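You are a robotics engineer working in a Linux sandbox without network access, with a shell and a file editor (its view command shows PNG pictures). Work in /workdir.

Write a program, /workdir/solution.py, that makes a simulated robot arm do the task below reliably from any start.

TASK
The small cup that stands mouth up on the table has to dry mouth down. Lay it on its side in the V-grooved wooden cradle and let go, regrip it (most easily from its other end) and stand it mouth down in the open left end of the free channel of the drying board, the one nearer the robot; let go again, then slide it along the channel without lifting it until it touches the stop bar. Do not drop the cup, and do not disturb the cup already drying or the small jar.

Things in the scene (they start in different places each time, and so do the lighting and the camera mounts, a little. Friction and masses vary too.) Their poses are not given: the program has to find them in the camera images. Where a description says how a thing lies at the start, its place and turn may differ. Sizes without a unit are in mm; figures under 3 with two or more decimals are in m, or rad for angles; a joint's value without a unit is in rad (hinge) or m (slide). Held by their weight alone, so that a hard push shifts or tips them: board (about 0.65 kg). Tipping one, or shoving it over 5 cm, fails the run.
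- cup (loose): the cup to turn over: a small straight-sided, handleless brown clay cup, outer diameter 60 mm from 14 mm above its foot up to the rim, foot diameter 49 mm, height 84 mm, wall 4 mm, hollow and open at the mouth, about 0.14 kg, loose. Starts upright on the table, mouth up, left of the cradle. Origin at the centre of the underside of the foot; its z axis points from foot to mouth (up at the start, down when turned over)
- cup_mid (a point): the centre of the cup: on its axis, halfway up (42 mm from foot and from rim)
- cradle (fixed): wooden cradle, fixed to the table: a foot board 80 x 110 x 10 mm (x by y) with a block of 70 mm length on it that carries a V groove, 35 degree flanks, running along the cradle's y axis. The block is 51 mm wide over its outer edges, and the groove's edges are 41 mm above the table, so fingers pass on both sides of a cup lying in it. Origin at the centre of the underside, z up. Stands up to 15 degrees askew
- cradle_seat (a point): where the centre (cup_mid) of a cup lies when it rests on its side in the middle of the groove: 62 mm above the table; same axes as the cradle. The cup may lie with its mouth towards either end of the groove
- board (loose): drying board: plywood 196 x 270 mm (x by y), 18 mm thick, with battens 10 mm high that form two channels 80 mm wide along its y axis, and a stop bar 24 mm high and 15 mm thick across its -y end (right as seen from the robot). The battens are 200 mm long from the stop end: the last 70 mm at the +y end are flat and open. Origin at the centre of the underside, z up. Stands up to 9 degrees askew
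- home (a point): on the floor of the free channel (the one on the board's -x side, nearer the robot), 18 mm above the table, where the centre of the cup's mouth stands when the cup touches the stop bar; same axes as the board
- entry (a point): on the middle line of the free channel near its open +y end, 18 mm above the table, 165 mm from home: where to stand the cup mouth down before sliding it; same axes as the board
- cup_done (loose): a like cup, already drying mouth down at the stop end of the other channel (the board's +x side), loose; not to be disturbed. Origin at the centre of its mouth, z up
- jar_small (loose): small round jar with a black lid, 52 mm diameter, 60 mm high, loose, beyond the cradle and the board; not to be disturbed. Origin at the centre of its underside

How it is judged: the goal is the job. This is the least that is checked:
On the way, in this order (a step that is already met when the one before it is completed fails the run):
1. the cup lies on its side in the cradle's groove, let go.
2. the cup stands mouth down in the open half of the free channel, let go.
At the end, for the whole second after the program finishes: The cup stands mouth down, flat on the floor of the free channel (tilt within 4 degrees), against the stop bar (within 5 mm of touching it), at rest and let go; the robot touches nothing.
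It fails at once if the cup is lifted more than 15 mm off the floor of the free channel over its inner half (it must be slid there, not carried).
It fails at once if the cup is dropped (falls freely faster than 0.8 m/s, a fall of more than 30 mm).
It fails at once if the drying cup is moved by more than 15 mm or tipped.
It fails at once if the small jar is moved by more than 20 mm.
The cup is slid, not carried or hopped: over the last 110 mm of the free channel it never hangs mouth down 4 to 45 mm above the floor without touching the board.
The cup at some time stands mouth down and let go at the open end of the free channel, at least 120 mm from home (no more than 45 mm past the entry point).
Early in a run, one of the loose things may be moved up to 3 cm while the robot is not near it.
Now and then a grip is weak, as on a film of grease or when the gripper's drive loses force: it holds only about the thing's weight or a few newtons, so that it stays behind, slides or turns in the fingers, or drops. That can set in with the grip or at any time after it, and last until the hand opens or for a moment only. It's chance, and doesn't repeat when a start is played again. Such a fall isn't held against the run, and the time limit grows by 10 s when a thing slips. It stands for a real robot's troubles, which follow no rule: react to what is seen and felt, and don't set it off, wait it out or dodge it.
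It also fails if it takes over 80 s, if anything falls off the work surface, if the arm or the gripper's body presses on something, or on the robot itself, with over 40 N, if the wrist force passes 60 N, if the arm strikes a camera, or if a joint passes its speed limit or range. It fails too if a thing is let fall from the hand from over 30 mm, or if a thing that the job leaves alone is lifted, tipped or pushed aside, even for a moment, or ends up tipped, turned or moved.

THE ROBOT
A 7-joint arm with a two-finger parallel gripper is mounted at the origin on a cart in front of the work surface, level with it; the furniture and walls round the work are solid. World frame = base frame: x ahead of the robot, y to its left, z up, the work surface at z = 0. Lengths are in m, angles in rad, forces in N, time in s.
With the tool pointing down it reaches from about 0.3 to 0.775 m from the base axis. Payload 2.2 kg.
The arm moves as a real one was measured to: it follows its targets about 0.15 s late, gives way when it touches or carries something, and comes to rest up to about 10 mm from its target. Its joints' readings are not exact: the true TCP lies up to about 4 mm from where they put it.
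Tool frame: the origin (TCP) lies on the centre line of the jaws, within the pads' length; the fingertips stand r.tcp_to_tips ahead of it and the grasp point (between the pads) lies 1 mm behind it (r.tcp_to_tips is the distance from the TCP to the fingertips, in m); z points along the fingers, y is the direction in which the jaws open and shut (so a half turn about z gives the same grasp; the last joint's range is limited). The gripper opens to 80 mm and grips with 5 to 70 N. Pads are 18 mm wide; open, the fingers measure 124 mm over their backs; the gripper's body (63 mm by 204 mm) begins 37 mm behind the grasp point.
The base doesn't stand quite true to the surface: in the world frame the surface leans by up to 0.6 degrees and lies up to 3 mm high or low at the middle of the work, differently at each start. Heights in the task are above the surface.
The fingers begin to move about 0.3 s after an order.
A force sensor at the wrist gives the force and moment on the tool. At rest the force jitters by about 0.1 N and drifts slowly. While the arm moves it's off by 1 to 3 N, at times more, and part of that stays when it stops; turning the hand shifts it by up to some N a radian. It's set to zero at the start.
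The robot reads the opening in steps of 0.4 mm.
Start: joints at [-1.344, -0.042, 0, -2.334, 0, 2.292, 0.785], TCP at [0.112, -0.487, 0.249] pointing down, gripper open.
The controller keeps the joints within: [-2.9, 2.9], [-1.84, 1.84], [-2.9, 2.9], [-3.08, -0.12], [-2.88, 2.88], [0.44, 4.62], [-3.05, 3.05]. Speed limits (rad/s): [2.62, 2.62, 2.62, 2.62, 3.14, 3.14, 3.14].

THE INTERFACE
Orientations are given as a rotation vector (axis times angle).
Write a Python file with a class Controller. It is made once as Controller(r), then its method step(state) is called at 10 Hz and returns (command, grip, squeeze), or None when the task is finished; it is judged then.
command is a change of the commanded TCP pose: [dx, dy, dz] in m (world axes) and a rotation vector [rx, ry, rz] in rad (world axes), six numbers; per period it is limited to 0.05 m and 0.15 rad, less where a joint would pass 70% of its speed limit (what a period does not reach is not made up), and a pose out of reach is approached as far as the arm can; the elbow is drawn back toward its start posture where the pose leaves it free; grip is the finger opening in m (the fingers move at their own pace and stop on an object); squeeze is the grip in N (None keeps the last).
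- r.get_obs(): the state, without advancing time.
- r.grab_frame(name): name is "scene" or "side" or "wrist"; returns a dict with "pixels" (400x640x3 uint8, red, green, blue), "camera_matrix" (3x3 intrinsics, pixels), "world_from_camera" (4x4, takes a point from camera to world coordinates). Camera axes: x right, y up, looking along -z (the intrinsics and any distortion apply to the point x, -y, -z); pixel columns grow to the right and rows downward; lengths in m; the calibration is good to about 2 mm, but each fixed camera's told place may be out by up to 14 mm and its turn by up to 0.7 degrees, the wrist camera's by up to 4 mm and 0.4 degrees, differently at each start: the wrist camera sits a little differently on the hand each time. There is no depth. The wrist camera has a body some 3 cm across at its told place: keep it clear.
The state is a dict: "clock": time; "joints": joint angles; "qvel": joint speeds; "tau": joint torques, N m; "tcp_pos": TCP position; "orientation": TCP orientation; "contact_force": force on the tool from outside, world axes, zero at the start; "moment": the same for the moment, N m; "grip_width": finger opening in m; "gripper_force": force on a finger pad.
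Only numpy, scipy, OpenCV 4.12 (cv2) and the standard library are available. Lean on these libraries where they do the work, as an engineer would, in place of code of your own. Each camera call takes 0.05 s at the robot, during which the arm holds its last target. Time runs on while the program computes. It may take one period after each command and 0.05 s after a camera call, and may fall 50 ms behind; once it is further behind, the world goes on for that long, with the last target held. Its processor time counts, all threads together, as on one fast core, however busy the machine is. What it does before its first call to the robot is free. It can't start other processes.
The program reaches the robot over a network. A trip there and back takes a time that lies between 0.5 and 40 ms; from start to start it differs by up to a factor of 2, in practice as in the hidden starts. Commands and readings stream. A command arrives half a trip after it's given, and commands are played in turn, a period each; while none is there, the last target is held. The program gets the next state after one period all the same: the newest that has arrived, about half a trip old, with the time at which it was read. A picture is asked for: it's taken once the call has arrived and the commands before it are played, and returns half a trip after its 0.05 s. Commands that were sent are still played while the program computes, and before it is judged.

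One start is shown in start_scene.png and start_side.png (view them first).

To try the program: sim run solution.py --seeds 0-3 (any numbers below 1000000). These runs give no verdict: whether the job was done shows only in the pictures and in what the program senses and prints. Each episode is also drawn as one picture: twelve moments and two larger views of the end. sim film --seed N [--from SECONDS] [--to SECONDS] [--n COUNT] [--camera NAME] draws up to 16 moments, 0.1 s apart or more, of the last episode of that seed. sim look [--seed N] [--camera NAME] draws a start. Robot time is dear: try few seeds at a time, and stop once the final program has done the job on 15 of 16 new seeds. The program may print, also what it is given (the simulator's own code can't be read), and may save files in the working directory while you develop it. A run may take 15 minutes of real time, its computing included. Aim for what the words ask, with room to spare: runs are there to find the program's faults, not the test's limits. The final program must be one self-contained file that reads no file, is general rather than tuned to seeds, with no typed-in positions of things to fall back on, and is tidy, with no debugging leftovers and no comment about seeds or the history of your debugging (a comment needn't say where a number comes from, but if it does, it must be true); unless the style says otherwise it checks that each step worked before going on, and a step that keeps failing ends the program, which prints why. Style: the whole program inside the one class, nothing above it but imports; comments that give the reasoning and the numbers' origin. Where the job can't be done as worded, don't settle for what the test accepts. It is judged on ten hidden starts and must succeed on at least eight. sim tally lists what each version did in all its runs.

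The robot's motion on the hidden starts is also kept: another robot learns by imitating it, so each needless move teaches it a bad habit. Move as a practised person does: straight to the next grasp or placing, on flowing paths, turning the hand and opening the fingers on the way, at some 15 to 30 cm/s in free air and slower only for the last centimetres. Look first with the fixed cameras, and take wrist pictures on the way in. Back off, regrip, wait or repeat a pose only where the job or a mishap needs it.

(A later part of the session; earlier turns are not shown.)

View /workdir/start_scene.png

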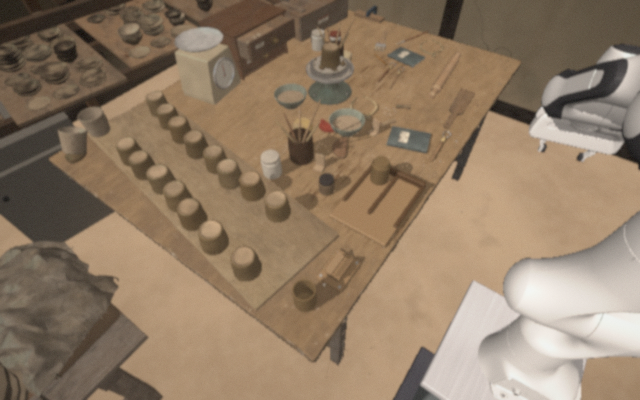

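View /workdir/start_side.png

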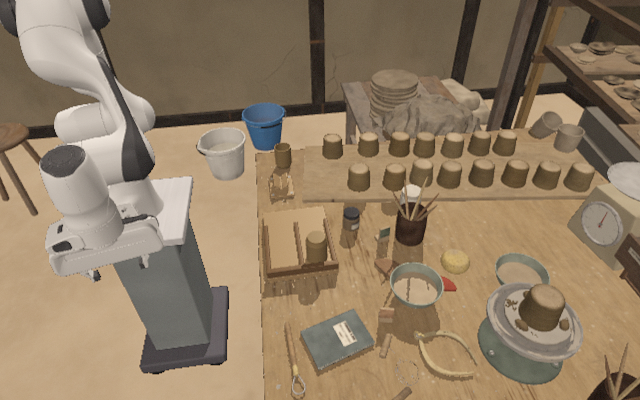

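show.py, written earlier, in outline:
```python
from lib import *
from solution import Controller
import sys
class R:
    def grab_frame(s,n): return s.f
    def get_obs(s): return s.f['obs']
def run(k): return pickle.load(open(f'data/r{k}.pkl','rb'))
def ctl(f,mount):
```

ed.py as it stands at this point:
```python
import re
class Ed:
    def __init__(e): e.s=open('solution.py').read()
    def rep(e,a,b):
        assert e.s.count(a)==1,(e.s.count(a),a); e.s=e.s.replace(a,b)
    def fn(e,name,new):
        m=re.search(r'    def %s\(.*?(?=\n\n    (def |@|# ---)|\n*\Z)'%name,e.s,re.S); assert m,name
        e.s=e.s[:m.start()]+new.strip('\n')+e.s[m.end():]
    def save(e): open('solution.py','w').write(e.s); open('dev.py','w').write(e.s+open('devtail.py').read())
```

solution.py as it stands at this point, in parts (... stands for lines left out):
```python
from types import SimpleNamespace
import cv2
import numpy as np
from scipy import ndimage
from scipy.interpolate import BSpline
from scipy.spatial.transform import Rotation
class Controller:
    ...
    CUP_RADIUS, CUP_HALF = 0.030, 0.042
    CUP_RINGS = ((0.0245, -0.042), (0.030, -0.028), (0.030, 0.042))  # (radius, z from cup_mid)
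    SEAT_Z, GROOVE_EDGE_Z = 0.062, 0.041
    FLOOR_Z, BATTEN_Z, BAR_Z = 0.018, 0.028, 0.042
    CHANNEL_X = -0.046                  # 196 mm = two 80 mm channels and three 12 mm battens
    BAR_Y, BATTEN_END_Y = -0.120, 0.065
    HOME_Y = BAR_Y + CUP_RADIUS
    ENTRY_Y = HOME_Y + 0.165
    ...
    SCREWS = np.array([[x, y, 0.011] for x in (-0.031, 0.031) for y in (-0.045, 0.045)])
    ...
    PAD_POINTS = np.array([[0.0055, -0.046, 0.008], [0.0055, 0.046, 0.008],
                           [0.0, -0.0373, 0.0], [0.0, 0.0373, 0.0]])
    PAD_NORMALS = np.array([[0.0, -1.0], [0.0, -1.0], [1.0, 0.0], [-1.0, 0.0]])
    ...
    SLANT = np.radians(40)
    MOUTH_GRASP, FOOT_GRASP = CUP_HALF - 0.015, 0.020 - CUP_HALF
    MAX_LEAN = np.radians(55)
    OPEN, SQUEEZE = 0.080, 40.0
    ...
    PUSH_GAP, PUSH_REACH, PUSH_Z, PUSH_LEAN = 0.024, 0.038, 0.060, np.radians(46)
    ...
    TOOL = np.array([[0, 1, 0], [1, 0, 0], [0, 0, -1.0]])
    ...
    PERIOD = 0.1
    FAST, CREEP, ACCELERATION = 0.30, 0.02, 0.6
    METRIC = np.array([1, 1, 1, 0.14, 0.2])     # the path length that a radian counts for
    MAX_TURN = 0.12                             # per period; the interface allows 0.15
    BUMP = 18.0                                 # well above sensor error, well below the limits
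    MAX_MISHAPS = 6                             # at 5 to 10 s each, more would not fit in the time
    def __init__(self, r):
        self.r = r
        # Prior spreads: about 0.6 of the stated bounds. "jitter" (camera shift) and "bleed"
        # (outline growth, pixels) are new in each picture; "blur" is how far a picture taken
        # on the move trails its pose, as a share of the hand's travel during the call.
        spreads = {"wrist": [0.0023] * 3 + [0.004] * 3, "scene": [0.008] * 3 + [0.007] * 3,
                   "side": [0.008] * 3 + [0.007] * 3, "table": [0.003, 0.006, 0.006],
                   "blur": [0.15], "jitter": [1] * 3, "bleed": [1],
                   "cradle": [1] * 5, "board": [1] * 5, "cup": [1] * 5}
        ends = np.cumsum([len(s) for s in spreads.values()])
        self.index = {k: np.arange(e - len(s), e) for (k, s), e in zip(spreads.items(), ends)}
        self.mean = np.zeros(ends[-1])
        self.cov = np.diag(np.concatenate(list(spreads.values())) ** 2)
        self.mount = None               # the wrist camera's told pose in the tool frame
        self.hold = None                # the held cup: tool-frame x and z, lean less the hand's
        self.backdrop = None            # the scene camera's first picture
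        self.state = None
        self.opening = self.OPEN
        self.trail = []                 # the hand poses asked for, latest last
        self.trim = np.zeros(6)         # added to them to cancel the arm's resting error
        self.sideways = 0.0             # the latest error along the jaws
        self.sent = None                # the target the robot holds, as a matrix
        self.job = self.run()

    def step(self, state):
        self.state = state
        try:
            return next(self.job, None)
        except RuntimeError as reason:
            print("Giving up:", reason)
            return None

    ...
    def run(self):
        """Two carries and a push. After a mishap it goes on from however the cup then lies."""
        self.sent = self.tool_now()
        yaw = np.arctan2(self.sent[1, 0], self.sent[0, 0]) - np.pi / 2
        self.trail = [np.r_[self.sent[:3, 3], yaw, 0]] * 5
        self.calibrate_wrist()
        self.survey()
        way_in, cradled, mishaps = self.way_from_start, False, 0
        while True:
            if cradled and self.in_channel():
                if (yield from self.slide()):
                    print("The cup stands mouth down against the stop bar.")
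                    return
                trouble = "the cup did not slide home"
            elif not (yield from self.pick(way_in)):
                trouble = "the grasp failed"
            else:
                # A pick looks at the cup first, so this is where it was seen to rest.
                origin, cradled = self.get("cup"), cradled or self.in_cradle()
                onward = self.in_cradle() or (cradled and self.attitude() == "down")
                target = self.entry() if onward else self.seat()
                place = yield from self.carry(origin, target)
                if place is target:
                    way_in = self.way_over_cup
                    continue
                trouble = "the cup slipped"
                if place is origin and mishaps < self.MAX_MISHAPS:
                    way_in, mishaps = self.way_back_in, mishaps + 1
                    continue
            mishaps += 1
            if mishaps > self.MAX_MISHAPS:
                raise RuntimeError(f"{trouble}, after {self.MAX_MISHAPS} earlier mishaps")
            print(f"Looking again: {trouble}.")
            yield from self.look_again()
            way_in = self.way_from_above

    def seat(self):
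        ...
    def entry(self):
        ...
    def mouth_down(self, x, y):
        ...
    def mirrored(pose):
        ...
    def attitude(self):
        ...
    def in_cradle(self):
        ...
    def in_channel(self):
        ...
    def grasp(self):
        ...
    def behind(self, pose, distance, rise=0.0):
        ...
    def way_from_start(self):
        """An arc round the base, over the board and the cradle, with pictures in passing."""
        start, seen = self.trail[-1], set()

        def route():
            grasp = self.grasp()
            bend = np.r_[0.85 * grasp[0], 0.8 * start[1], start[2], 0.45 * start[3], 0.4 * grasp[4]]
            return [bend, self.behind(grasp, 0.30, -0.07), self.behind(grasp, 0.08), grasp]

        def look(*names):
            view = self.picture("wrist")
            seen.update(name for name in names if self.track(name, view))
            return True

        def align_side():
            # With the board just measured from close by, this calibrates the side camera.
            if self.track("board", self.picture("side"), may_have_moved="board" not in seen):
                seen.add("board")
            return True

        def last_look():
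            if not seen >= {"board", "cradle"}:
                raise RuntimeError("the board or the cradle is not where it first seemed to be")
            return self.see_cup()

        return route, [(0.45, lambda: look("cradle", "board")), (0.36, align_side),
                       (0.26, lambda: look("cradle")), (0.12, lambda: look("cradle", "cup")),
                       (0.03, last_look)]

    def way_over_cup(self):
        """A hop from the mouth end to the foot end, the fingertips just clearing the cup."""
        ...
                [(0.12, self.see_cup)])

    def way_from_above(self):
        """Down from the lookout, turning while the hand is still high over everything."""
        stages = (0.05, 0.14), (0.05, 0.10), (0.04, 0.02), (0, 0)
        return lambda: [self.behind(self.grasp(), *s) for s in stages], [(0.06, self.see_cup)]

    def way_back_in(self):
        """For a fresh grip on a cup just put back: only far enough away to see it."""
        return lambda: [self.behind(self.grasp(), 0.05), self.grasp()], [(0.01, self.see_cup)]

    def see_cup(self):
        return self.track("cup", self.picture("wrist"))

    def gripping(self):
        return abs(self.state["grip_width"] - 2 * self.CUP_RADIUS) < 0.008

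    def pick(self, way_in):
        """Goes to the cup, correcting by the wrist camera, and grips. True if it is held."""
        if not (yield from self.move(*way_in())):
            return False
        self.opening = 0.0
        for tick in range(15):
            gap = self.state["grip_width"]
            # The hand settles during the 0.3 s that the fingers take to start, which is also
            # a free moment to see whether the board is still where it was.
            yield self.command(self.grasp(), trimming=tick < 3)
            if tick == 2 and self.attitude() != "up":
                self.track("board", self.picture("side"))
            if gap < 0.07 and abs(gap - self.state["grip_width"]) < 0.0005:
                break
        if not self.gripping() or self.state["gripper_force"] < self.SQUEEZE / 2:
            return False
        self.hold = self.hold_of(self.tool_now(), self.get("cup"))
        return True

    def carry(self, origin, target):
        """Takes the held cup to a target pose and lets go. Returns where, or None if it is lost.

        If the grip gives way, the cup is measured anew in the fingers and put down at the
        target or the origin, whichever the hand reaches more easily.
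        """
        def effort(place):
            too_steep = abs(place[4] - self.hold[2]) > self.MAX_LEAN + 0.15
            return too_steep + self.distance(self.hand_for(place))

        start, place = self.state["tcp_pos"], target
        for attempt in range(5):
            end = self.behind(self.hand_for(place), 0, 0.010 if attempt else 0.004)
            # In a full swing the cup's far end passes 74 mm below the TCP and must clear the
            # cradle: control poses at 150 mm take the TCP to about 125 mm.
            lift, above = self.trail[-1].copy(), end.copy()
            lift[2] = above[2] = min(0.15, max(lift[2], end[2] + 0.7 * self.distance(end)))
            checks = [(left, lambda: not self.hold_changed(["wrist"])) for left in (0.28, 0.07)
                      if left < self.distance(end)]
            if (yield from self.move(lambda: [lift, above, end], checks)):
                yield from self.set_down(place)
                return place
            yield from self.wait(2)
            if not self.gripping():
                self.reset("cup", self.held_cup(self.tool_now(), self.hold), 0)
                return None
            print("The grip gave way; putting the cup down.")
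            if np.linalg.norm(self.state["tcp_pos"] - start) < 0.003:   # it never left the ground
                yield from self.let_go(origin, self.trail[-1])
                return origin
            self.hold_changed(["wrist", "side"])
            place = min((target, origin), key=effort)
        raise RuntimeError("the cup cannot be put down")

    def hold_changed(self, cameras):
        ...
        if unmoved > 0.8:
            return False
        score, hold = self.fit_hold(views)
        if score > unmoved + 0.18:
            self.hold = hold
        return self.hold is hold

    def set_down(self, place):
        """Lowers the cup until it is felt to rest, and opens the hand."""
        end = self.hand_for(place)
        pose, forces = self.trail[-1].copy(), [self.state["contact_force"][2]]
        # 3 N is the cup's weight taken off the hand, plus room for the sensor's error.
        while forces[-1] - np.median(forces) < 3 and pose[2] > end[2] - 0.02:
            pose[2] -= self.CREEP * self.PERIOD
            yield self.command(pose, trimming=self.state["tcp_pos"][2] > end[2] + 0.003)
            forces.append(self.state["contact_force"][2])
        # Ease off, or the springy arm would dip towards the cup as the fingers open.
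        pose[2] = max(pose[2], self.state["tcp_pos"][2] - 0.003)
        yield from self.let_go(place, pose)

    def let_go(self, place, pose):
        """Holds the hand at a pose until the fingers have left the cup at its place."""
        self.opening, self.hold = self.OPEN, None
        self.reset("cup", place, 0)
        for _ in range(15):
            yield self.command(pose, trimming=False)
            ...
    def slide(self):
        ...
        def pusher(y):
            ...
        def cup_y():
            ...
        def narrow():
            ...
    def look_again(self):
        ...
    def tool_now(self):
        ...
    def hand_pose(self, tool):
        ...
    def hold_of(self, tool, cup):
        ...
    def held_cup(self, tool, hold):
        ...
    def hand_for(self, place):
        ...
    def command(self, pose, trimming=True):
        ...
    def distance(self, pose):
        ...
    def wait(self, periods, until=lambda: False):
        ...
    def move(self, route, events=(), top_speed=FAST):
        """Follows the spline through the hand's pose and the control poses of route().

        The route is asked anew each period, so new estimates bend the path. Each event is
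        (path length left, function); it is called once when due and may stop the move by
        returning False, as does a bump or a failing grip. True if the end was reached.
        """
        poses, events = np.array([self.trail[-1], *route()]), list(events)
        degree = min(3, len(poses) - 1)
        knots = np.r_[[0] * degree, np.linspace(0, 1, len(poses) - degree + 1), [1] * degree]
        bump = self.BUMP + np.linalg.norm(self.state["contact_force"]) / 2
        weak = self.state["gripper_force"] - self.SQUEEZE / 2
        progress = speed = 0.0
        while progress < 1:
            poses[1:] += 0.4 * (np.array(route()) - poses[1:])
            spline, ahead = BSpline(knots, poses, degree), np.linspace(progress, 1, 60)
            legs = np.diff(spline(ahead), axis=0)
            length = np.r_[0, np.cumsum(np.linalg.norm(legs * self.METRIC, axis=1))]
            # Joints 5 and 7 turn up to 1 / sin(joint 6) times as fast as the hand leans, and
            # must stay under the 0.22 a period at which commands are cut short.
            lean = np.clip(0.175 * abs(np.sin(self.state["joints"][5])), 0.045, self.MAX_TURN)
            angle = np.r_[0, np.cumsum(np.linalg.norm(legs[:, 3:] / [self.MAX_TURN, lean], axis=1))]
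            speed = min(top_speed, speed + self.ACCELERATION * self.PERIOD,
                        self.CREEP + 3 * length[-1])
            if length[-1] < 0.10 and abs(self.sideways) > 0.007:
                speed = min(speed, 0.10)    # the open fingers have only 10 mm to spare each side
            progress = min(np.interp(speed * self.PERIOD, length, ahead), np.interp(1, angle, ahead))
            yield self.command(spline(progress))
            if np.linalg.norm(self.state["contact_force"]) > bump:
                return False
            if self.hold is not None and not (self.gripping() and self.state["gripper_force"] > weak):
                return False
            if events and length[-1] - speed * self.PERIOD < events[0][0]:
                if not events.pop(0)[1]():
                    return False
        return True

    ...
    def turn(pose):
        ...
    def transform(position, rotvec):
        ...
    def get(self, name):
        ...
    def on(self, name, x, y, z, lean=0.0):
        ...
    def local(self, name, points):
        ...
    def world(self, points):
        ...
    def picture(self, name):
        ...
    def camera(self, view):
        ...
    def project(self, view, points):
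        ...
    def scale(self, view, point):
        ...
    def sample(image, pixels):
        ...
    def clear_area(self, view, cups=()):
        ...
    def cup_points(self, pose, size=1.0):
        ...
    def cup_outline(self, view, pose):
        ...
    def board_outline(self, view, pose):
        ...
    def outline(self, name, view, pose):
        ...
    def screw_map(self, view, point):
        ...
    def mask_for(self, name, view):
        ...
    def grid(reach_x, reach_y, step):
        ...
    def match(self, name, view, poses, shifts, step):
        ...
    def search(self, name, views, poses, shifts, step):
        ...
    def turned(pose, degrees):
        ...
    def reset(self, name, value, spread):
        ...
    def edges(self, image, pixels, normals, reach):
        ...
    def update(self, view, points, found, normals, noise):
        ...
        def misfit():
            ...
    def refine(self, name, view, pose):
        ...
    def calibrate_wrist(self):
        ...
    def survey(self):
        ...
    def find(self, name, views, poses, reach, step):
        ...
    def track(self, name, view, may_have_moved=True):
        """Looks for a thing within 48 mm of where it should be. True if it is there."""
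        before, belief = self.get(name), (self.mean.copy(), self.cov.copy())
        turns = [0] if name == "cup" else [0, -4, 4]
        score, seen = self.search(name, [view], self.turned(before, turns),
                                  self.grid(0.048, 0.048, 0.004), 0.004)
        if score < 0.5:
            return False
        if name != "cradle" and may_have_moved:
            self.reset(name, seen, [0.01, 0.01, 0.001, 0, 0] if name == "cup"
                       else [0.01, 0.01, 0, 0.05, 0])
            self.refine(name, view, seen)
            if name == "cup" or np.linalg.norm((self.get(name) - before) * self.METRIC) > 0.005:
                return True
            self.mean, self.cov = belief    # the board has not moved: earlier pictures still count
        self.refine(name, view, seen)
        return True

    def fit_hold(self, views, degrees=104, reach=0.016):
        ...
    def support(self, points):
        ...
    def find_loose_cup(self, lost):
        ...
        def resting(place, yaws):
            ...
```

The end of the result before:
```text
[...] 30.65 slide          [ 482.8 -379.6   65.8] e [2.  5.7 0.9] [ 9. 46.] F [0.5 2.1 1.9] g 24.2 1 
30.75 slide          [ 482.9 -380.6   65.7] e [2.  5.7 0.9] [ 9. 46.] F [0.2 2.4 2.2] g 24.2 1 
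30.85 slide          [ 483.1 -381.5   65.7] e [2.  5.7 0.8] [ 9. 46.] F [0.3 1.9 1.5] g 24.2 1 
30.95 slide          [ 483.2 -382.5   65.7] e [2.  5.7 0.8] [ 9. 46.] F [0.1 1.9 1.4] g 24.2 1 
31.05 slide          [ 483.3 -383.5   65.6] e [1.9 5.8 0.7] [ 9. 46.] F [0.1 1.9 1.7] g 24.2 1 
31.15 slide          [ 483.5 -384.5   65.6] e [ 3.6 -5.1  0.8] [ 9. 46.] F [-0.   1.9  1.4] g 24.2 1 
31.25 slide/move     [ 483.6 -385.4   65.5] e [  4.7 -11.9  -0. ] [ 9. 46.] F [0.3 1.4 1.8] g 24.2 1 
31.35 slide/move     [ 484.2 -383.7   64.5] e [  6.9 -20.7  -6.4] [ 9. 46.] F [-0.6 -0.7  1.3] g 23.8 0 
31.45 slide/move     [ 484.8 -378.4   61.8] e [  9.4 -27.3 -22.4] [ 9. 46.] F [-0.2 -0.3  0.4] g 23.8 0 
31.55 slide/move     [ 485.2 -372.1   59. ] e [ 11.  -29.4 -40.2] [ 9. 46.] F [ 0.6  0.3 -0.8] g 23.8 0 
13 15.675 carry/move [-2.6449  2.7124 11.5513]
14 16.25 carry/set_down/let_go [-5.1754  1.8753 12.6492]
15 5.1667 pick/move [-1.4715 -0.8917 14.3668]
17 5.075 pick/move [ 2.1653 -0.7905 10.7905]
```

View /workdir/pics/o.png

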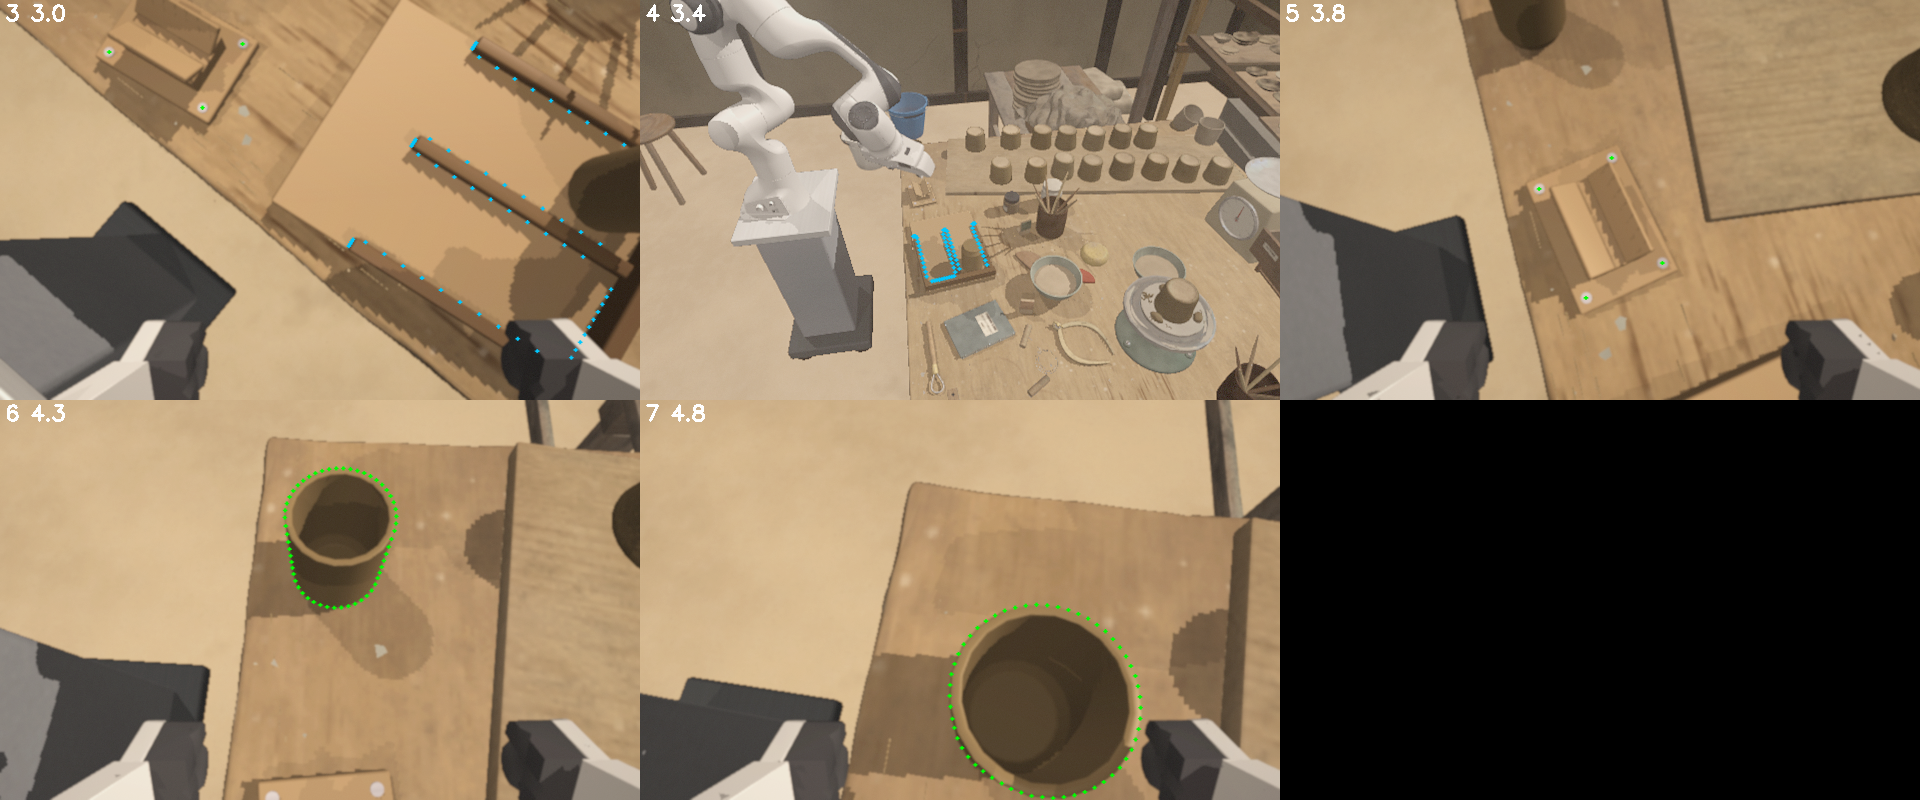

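```bash
cd /workdir; python3 -c "
from show import *
for k in range(1,18):
  L=run(k)[0];i=[j for j,l in enumerate(L) if l['ph']=='slide'];a,b=i[0],i[-1]
  Fy=np.array([l['contact_force'][1] for l in L]);G=np.array([l['gripper_force'] for l in L])
  print(k,'fast %.1f creep %.1f'%(np.median(Fy[a-10:a]),np.median(Fy[a:a+6])),G[a-6:a].round(2),G[a:b+2].round(2))
for k,ii in ((1,(7,8)),(15,(6,7)),(17,(6,7))):
  L,F,T,M=run(k)
  for i in ii:
    c,v=ctl(F[i],M);print(k,F[i]['obs']['clock'],v.tool[:3,3]-c.get('cup')[:3])
"; python3 show.py 13 l 15.1 16.3;python3 show.py 14 l 15.4 16.5
```

```text
1 fast -0.5 creep -0.5 [0.21 0.21 0.2  0.19 0.18 0.19] [0.19 0.19 0.2  0.18 0.17 0.17 0.17 0.17 0.17 0.17 0.26 1.04 0.96 0.98]
2 fast 3.5 creep 3.7 [0.21 0.2  0.18 0.17 0.18 0.19] [0.19 0.19 0.21 0.2  0.18 0.18 0.18 0.18 0.42 0.88 0.8  0.79 0.8  0.73]
3 fast -0.3 creep 0.1 [0.18 0.18 0.19 0.19 0.19 0.18] [0.17 0.17 0.18 0.16 0.13 0.13 0.13 0.13 0.12 0.42 0.8  0.91 0.82]
4 fast 1.4 creep 1.9 [0.3  0.3  0.27 0.25 0.27 0.28] [0.28 0.27 0.28 0.27 0.25 0.25 0.25 0.25 0.79 0.94 1.1 ]
5 fast 1.3 creep 0.9 [0.17 0.15 0.14 0.18 0.19 0.19] [0.18 0.17 0.18 0.17 0.15 0.14 0.14 0.13 0.13 0.22 0.71 0.78]
6 fast -0.7 creep -0.2 [0.18 0.19 0.19 0.19 0.19 0.19] [0.18 0.17 0.18 0.17 0.15 0.14 0.14 0.13 0.62 0.79 0.7 ]
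7 fast -1.6 creep -2.2 [0.18 0.17 0.15 0.15 0.15 0.16] [0.16 0.16 0.17 0.17 0.15 0.15 0.15 0.72 0.74 0.64]
8 fast -0.1 creep 0.2 [0.16 0.15 0.14 0.13 0.13 0.13] [0.13 0.12 0.13 0.13 0.11 0.1  0.1  0.1  0.35 0.75 0.61]
9 fast 3.1 creep 3.2 [0.18 0.18 0.18 0.17 0.18 0.2 ] [0.2  0.19 0.21 0.2  0.18 0.18 0.18 0.17 0.8  0.76 0.67]
10 fast 1.0 creep 0.9 [0.21 0.21 0.22 0.22 0.22 0.22] [0.2  0.19 0.2  0.19 0.16 0.16 0.16 0.15 0.14 0.63 0.87 0.84]
11 fast 1.9 creep 2.0 [0.2  0.19 0.2  0.22 0.23 0.23] [0.22 0.21 0.22 0.23 0.22 0.21 0.83 0.83 0.74]
12 fast -1.8 creep -1.9 [0.2  0.2  0.19 0.18 0.19 0.2 ] [0.2  0.2  0.21 0.19 0.18 0.19 0.84 1.   0.85]
13 fast -0.5 creep -0.7 [0.22 0.21 0.19 0.18 0.19 0.2 ] [0.21 0.21 0.22 0.18 0.18 0.18 0.18 0.18 0.18 0.69 0.91 0.83]
14 fast -0.7 creep -0.4 [0.14 0.15 0.14 0.13 0.14 0.14] [0.15 0.14 0.15 0.13 0.12 0.12 0.12 0.72 0.88 0.84]
15 fast 0.2 creep 0.4 [0.18 0.16 0.14 0.16 0.15 0.15] [0.15 0.15 0.16 0.15 0.14 0.14 0.14 0.14 0.14 0.36 0.61 0.61 0.57]
16 fast 0.9 creep 0.6 [0.22 0.22 0.23 0.22 0.23 0.24] [0.24 0.24 0.25 0.23 0.23 0.23 0.23 0.22 0.85 0.83 0.75]
17 fast 0.6 creep 1.7 [0.19 0.19 0.16 0.15 0.16 0.96] [0.93 0.98 0.97 1.   1.   1.   1.01 1.01 1.01 1.   1.   1.   0.98 0.98 0.98 0.97 0.95 0.94 0.93 0.82]
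1 3.9167 [ 0.007  -0.155   0.1468]
1 4.375 [ 0.0037 -0.0584  0.0938]
15 4.7 [ 0.0073 -0.1046  0.1196]
15 5.0667 [ 0.0044 -0.0421  0.0709]
17 4.3167 [ 0.0052 -0.1148  0.1266]
17 4.775 [ 0.0013 -0.0328  0.0648]
15.18 carry/move     [ 495.8 -168.6  118.5] e [-2.2 22.6 13.1] [ 2. 36.] F [-1.6 -0.4 -1.5] g 58.6 40 
15.28 carry/move     [ 497.4 -174.5  115.2] e [-1.4 20.5 15.6] [ 3. 38.] F [ 0.1 -0.3 -1.8] g 58.6 40 
15.38 carry/move     [ 497.4 -181.2  109.1] e [-1.9 15.8 14.5] [ 3. 39.] F [-1.7 -1.3 -1.4] g 58.6 40 
15.47 carry/move     [ 497.5 -186.6  101.6] e [-2.  11.3 11.3] [ 3. 39.] F [-0.  -1.1 -1.4] g 58.6 40 
15.57 carry/move     [ 498.5 -190.2   95.2] e [-1.   7.8  7.9] [ 3. 39.] F [-0.3 -1.  -2. ] g 58.6 40 
15.68 carry/move     [ 500.  -192.8   90.5] e [0.5 5.2 3.8] [ 3. 39.] F [-2.6  2.7 11.6] g 58.6 40 
15.78 carry/set_down [ 502.4 -195.1   90.5] e [2.9 3.  5.8] [ 3. 39.] F [-0.3  0.6  3.2] g 58.6 40 
15.88 carry/set_down [ 503.4 -196.3   90.6] e [3.9 1.8 7.9] [ 3. 39.] F [-0.4  0.3  2.9] g 58.6 40 
15.97 carry/set_down [ 503.5 -197.    90.5] e [4.  1.1 9.8] [ 3. 39.] F [-1.   0.8  4. ] g 58.6 40 
16.07 carry/set_down/let_go [ 503.5 -197.3   90.4] e [4.  0.7 3. ] [ 3. 39.] F [-1.2  1.2  7.2] g 58.6 40 
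16.18 carry/set_down/let_go [ 503.4 -197.6   90.3] e [3.9 0.5 2.9] [ 3. 39.] F [-1.1  1.2  8.4] g 58.6 40 
16.27 carry/set_down/let_go [ 503.4 -197.9   90.5] e [3.9 0.2 3.1] [ 3. 39.] F [-0.3  0.4  3. ] g 58.6 40 
15.45 carry/move     [ 486.  -165.1  107.5] e [-2.1 14.  14.6] [-3. 39.] F [-5.1 -0.5 -0.4] g 59.3 39 
15.55 carry/move     [ 486.6 -169.9  100.3] e [-1.6  9.8 11.1] [-3. 39.] F [-3.2  0.7 -0.8] g 59.3 39 
15.65 carry/move     [ 487.9 -173.2   94.3] e [-0.3  6.5  7.3] [-3. 39.] F [-3.3 -0.2 -1.5] g 59.3 39 
15.75 carry/set_down [ 489.4 -176.1   90.8] e [1.2 3.6 5.9] [-3. 39.] F [-4.  -0.5  2.5] g 59.3 39 
15.85 carry/set_down [ 491.4 -177.9   90.9] e [3.2 1.9 7.9] [-3. 39.] F [-3.7  0.3  3.7] g 59.3 40 
15.95 carry/set_down [ 492.  -178.7   90.8] e [3.7 1.  9.9] [-3. 39.] F [-4.2  1.2  5.2] g 59.3 40 
16.05 carry/set_down [ 492.  -179.2   90.7] e [ 3.8  0.6 11.8] [-3. 39.] F [-4.1  0.8  6.9] g 59.3 40 
16.15 carry/set_down/let_go [ 491.9 -179.4   90.6] e [3.6 0.3 3. ] [-3. 39.] F [-4.9  1.6 10. ] g 59.3 40 
16.25 carry/set_down/let_go [ 491.8 -179.7   90.5] e [ 3.5 -0.   2.9] [-3. 39.] F [-5.2  1.9 12.6] g 59.3 40 
16.35 carry/set_down/let_go [ 492.  -179.8   90.8] e [ 3.8 -0.1  3.1] [-3. 39.] F [-3.2  1.2  5.4] g 59.3 40 
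16.45 carry/set_down/let_go [ 491.9 -180.2   90.8] e [ 3.7 -0.5  3.2] [-3. 39.] F [-3.2  0.6  4.4] g 59.3 40
```

```bash
cd /workdir; cat > edit7.py <<'E'
from ed import *
e=Ed()
e.fn('refine','''
    def measure(self, name, view, pose):
        """The screws or edges of a thing that appears within 4 mm of a pose.

        Returns points in the thing's frame, where they were seen, and along which directions.
        """
        mask, reach = self.mask_for(name, view), int(2.5 + 0.004 * self.scale(view, pose[:3]))
        if name == "cradle":
            pixels = self.project(view, self.world(self.SCREWS @ self.turn(pose).T + pose[:3]))
            spots = self.screw_map(view, pose[:3]) > (0.3 if view.name == "wrist" else 0.12)
            centres = cv2.connectedComponentsWithStats(spots.astype(np.uint8))[3]
            distance = np.linalg.norm(pixels[:, None] - centres, axis=2)
            good = (distance.min(axis=1) < 1.3 * reach) & (self.sample(mask, pixels[None])[0] > 0)
            twice = np.repeat(np.flatnonzero(good), 2)      # once for columns, once for rows
            return (self.SCREWS[twice], centres[distance.argmin(axis=1)][twice],
                    np.tile(np.eye(2), (good.sum(), 1)))
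        points, normals = self.outline(name, view, pose)
        pixels = self.project(view, self.world(points))
        found, fall = self.edges(getattr(view, name), pixels, normals, reach)
        good = (fall > 0.003) & self.sample(mask, np.array([pixels, found])).all(axis=0)
        return (points[good] - pose[:3]) @ self.turn(pose), found[good], normals[good]

    def refine(self, name, view, pose):
        """Updates the filter from a thing seen near a pose.

        Each round finds the edges again from the last fit, but the picture counts only once.
        """
        self.reset("jitter", 0, 0.0007)
        self.reset("bleed", 0, 0 if name == "cradle" else 1.0)
        mean, cov = self.mean.copy(), self.cov.copy()
        # Neighbouring edge points share their errors, hence their generous noise.
        rounds, noise = {"cradle": (1, 0.6), "cup": (2, 2.0), "board": (4, 2.0)}[name]
        for _ in range(rounds):
            model, found, normals = self.measure(name, view, pose)
            if len(model) < 4:
                break
            self.mean, self.cov = mean.copy(), cov.copy()
            self.update(view, lambda: self.world(model @ self.turn(self.get(name)).T
                                                 + self.get(name)[:3]), found, normals, noise)
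            pose = self.get(name)
        self.reset("jitter", 0, 0)
''')
e.rep('turns = [0] if name == "cup" else [0, -4, 4]','turns = [0] if name == "cup" else [0, -2, 2, -4, 4]')
e.rep('''        def last_look():
            if not seen >= {"board", "cradle"}:
                raise RuntimeError("the board or the cradle is not where it first seemed to be")
            return self.see_cup()
''','''        def last_look():
            look("cradle", "cup")
            if not seen >= {"board", "cradle"}:
                raise RuntimeError("the board or the cradle is not where it first seemed to be")
            return True
''')
e.rep('''(0.26, lambda: look("cradle")), (0.12, lambda: look("cradle", "cup")),
                       (0.03, last_look)]''','''(0.27, lambda: look("cradle")), (0.16, last_look), (0.065, self.on_target)]''')
e.rep("[(0.06, self.see_cup)]","[(0.065, self.on_target)]")
e.fn('way_back_in','''
    def way_back_in(self):
        """From close by: lines up with the cup from just clear of it."""
        stages = 0.06, 0.06, 0.06, 0
        return lambda: [self.behind(self.grasp(), s) for s in stages], [(0.055, self.on_target)]
''')
e.rep('''    def gripping(self):''','''    def on_target(self):
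        """A look in time to stop: True if the cup is still where the hand is heading."""
        before = self.get("cup")
        return self.see_cup() and np.linalg.norm(self.get("cup") - before) < 0.006

    def gripping(self):''')
e.rep('''        if not (yield from self.move(*way_in())):
            return False
''','''        for way in (way_in, self.way_back_in, self.way_back_in):
            if (yield from self.move(*way())):
                break
        else:
            return False
''')
e.rep('''            if events and length''','''            if self.state["grip_width"] > 0.078 and self.state["gripper_force"] > 2:
                return False                # an open finger has landed on something
            if events and length''')
e.rep("0.010 if attempt else 0.004","0.012 if attempt else 0.008")
e.rep('''        self.state = state
''','''        self.state = state
        self.loads = self.loads[-7:] + [state["contact_force"][2]]
''')
e.rep('''        self.opening = self.OPEN
        self.trail''','''        self.loads = []                 # the last few upward forces on the wrist
        self.opening = self.OPEN
        self.trail''')
e.fn('set_down','''
    def set_down(self, place):
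        """Lowers the cup until it is felt to rest, and opens the hand."""
        pose, end, hanging = self.trail[-1].copy(), self.hand_for(place), np.median(self.loads)
        while pose[2] > end[2] - 0.02:
            pose[2] -= self.CREEP * self.PERIOD
            yield self.command(pose, trimming=self.state["tcp_pos"][2] > end[2] + 0.008)
            # 3.5 N is the cup's weight taken off the hand, plus room for the sensor's error.
            if self.loads[-1] - hanging > 3.5:
                break
        # Ease off, or the springy arm would dip towards the cup as the fingers open.
        pose[2] = max(pose[2], self.state["tcp_pos"][2] - 0.003)
        yield from self.let_go(place, pose)
''')
e.fn('slide','''
    def pusher(self, y):
        """The hand's pose when the fingertips touch a cup that stands at y in the channel."""
        return self.world(self.on("board", self.CHANNEL_X, y + self.PUSH_REACH, self.PUSH_Z,
                                  self.PUSH_LEAN))

    def slide(self):
        """Drops behind the cup and pushes it to the stop bar. True if it is seen to be there."""
        def cup_y():
            return self.local("board", self.get("cup")[:3])[1]

        def narrow():
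            self.opening = self.PUSH_GAP
            return True

        def standing():
            return self.see_cup() and self.in_channel()

        for _ in range(2):
            start = cup_y() + 0.012
            ready = self.pusher(start)
            route = [self.behind(ready, 0, 0.025), ready]
            if self.distance(ready) > 0.09:     # after a mishap the hand may have to pass the cup
                route[:0] = [self.behind(self.trail[-1], 0.02, 0.04), self.behind(ready, 0.02, 0.10),
                             self.behind(ready, 0.02, 0.06)]
            if not (yield from self.move(lambda: route, [(0.045, narrow), (0.002, standing)])):
                return False
            yield from self.wait(10, until=lambda: self.state["grip_width"] < 2 * self.CUP_RADIUS)
            clear = self.pusher((yield from self.push(start)) + 0.03)
            yield from self.move(lambda: [clear, self.behind(clear, 0.03, 0.045)])
            if not standing():
                return False
            if cup_y() < self.HOME_Y + 0.005:
                return True
        return False

    def push(self, y):
        """Pushes on from y until the bar is felt, and returns the y that the cup has reached.

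        The board gives way at about 2 N, too little for the wrist sensor on the move, but the
        pads show it clearly: some 0.2 N while the cup slides, over three times that at the bar.
        """
        speed, sliding = 0.0, [0.2]
        while y > self.HOME_Y - 0.014:          # the hand trails its target by some 5 mm
            speed = min(0.15, speed + self.ACCELERATION * self.PERIOD,
                        0.012 + 3 * max(y - self.HOME_Y - 0.002, 0))
            y -= speed * self.PERIOD
            yield self.command(self.pusher(y), trimming=y > self.HOME_Y + 0.005)
            force = self.state["gripper_force"]
            if y > self.HOME_Y + 0.015:
                sliding = sliding[-4:] + [force]
            elif force > max(2 * np.median(sliding), 0.35):
                break
            if np.linalg.norm(self.state["contact_force"]) > self.BUMP:
                break
        yield self.command(self.pusher(y + 0.01), trimming=False)
        self.reset("cup", self.mouth_down(self.CHANNEL_X, y + 0.005), 0)
        return y + 0.005
''')
e.save()
E
python3 edit7.py; cat > replay.py <<'E'
from show import *
import time
class RR:
    def grab_frame(s,n): s.f=s.q.pop(0); assert s.f['name']==n; return s.f
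    def get_obs(s): return s.f['obs']
runs={k:run(k) for k in range(1,int(sys.argv[1])+1)}
for gl,dk in eval(sys.argv[2]):
  class C(Controller):
    def picture(s,n):
        v=super().picture(n)
        if n=='wrist' and gl is not None:
            sm=cv2.GaussianBlur(s.r.f['pixels'].astype('f4'),(0,0),1);r,g,b=cv2.split(np.log(sm+1))
            v.board=-(g-r-.45*(b-r))+gl*np.maximum(sm[...,1]-130,0)-dk*g
        return v
  E=[];tt=0
  for k,(L,F,T,M) in runs.items():
    r=RR();c=C(r);r.q=F[:3];c.calibrate_wrist();c.survey()
    hit=[l for l in L if l['ph'].startswith('slide') and l['gripper_force']>.5 and l['grip_width']<.025];hit=[h for h in hit if h['clock']>hit[-1]['clock']-2.5][0]
    err=lambda:(c.local('board',hit['tcp_pos'])[1]-.038+.09)*1e3
    si=[i for i,f in enumerate(F) if f['name']=='side'];w=4 if k<12 else 3
    r.q=[F[w]];t=time.time();v=c.picture('wrist');c.track('cradle',v);ok=c.track('board',v);tt=max(tt,time.time()-t);e=[err() if ok else 99];yaw=c.get('board')[3]
    r.q=[F[si[1]]];c.track('board',c.picture('side'),False);e.append(err())
    r.q=[F[si[-2]]];c.track('board',c.picture('side'));e+=[err(),(c.get('board')[3]-yaw)*1e3];E.append(e)
  print(gl,dk,'%.3f'%tt);print(np.array(E).T.round(1))
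E
OMP_NUM_THREADS=1 python3 replay.py 17 "[(0,.012),(0,0),(.0004,0),(.0004,.006)]"
```

```text
0 0.012 0.066
[[  1.3   1.9   0.8   2.4  -1.7   0.9   1.9   0.3   0.3  -2.  164.6  -5.1  -1.9   1.   -2.2   0.3  -0.8]
 [  1.3   1.9   0.7   2.5  -1.7   1.2   1.9   2.3   1.    0.1 164.6  -5.2  -0.3   1.6  -0.1   1.    0.5]
 [  1.2   1.9   0.7   2.6   4.6   8.8   1.9   7.6   1.4   0.2 164.6  -2.5  -0.1   1.9   0.1   8.4   8.1]
 [  0.3  -0.2  -0.2  -1.   11.7  13.5  -0.6   8.4  -3.6  -7.7   1.5  44.9  -6.1  -1.4  -6.6  16.5  25.2]]
0 0 0.067
[[  1.3   2.6   0.8   2.3  -1.8   1.    1.9   0.7   0.4  -2.1 164.6   3.8   0.5   0.9   0.6   0.   -0.6]
 [  1.2   2.6   0.7   2.5  -1.6   1.3   1.9   2.7   1.2   0.1 164.6   3.7   1.5   1.6   0.7   0.9   0.6]
 [  1.2   2.7   0.7   2.5   4.7   8.9   1.9   3.1   1.5   0.2 164.6   3.6   1.7   1.9   0.8   8.3   8.3]
 [  0.2  -0.7  -0.2  -0.8   9.4  13.3  -0.3  -4.6  -3.9  -8.2   1.5  -0.5  -5.6  -1.5  -0.7  16.8  25.8]]
0.0004 0 0.075
[[  1.3   2.6   0.8   2.3  -1.8   1.    1.9   0.6   0.4  -2.1 164.6   3.8   0.4   0.9   0.6   0.   -0.6]
 [  1.2   2.6   0.7   2.4  -1.6   1.2   1.9   2.7   1.1   0.1 164.6   3.7   1.5   1.6   0.7   0.8   0.6]
 [  1.2   2.7   0.7   2.5   4.7   8.8   1.9   8.    1.5   0.2 164.6   3.6   1.7   1.9   0.8   8.6   8.3]
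 [  0.2  -0.7  -0.1  -0.8   9.4  13.9  -0.3   5.1  -3.6  -8.2   1.5  -0.5  -6.   -1.5  -0.6  16.6  25.8]]
0.0004 0.006 0.066
[[  1.3   2.1   0.8   2.3  -1.8   0.9   2.    0.6   0.4  -2.  164.6   3.7  -1.7   0.8  -2.1   0.2  -0.6]
 [  1.2   2.1   0.7   2.4  -1.7   1.2   2.    2.6   1.1   0.1 164.6   3.5  -0.2   1.5  -0.1   0.9   0.6]
 [  1.2   2.2   0.7   2.5   4.6   8.7   2.    7.9   1.5   0.2 164.6   3.4  -0.    1.8   0.2   8.5   8.7]
 [  0.3  -0.5  -0.1  -0.9  11.   13.   -0.6   7.8  -3.7  -7.8   1.4  -0.5  -6.1  -1.3  -6.8  16.6  27.7]]
```

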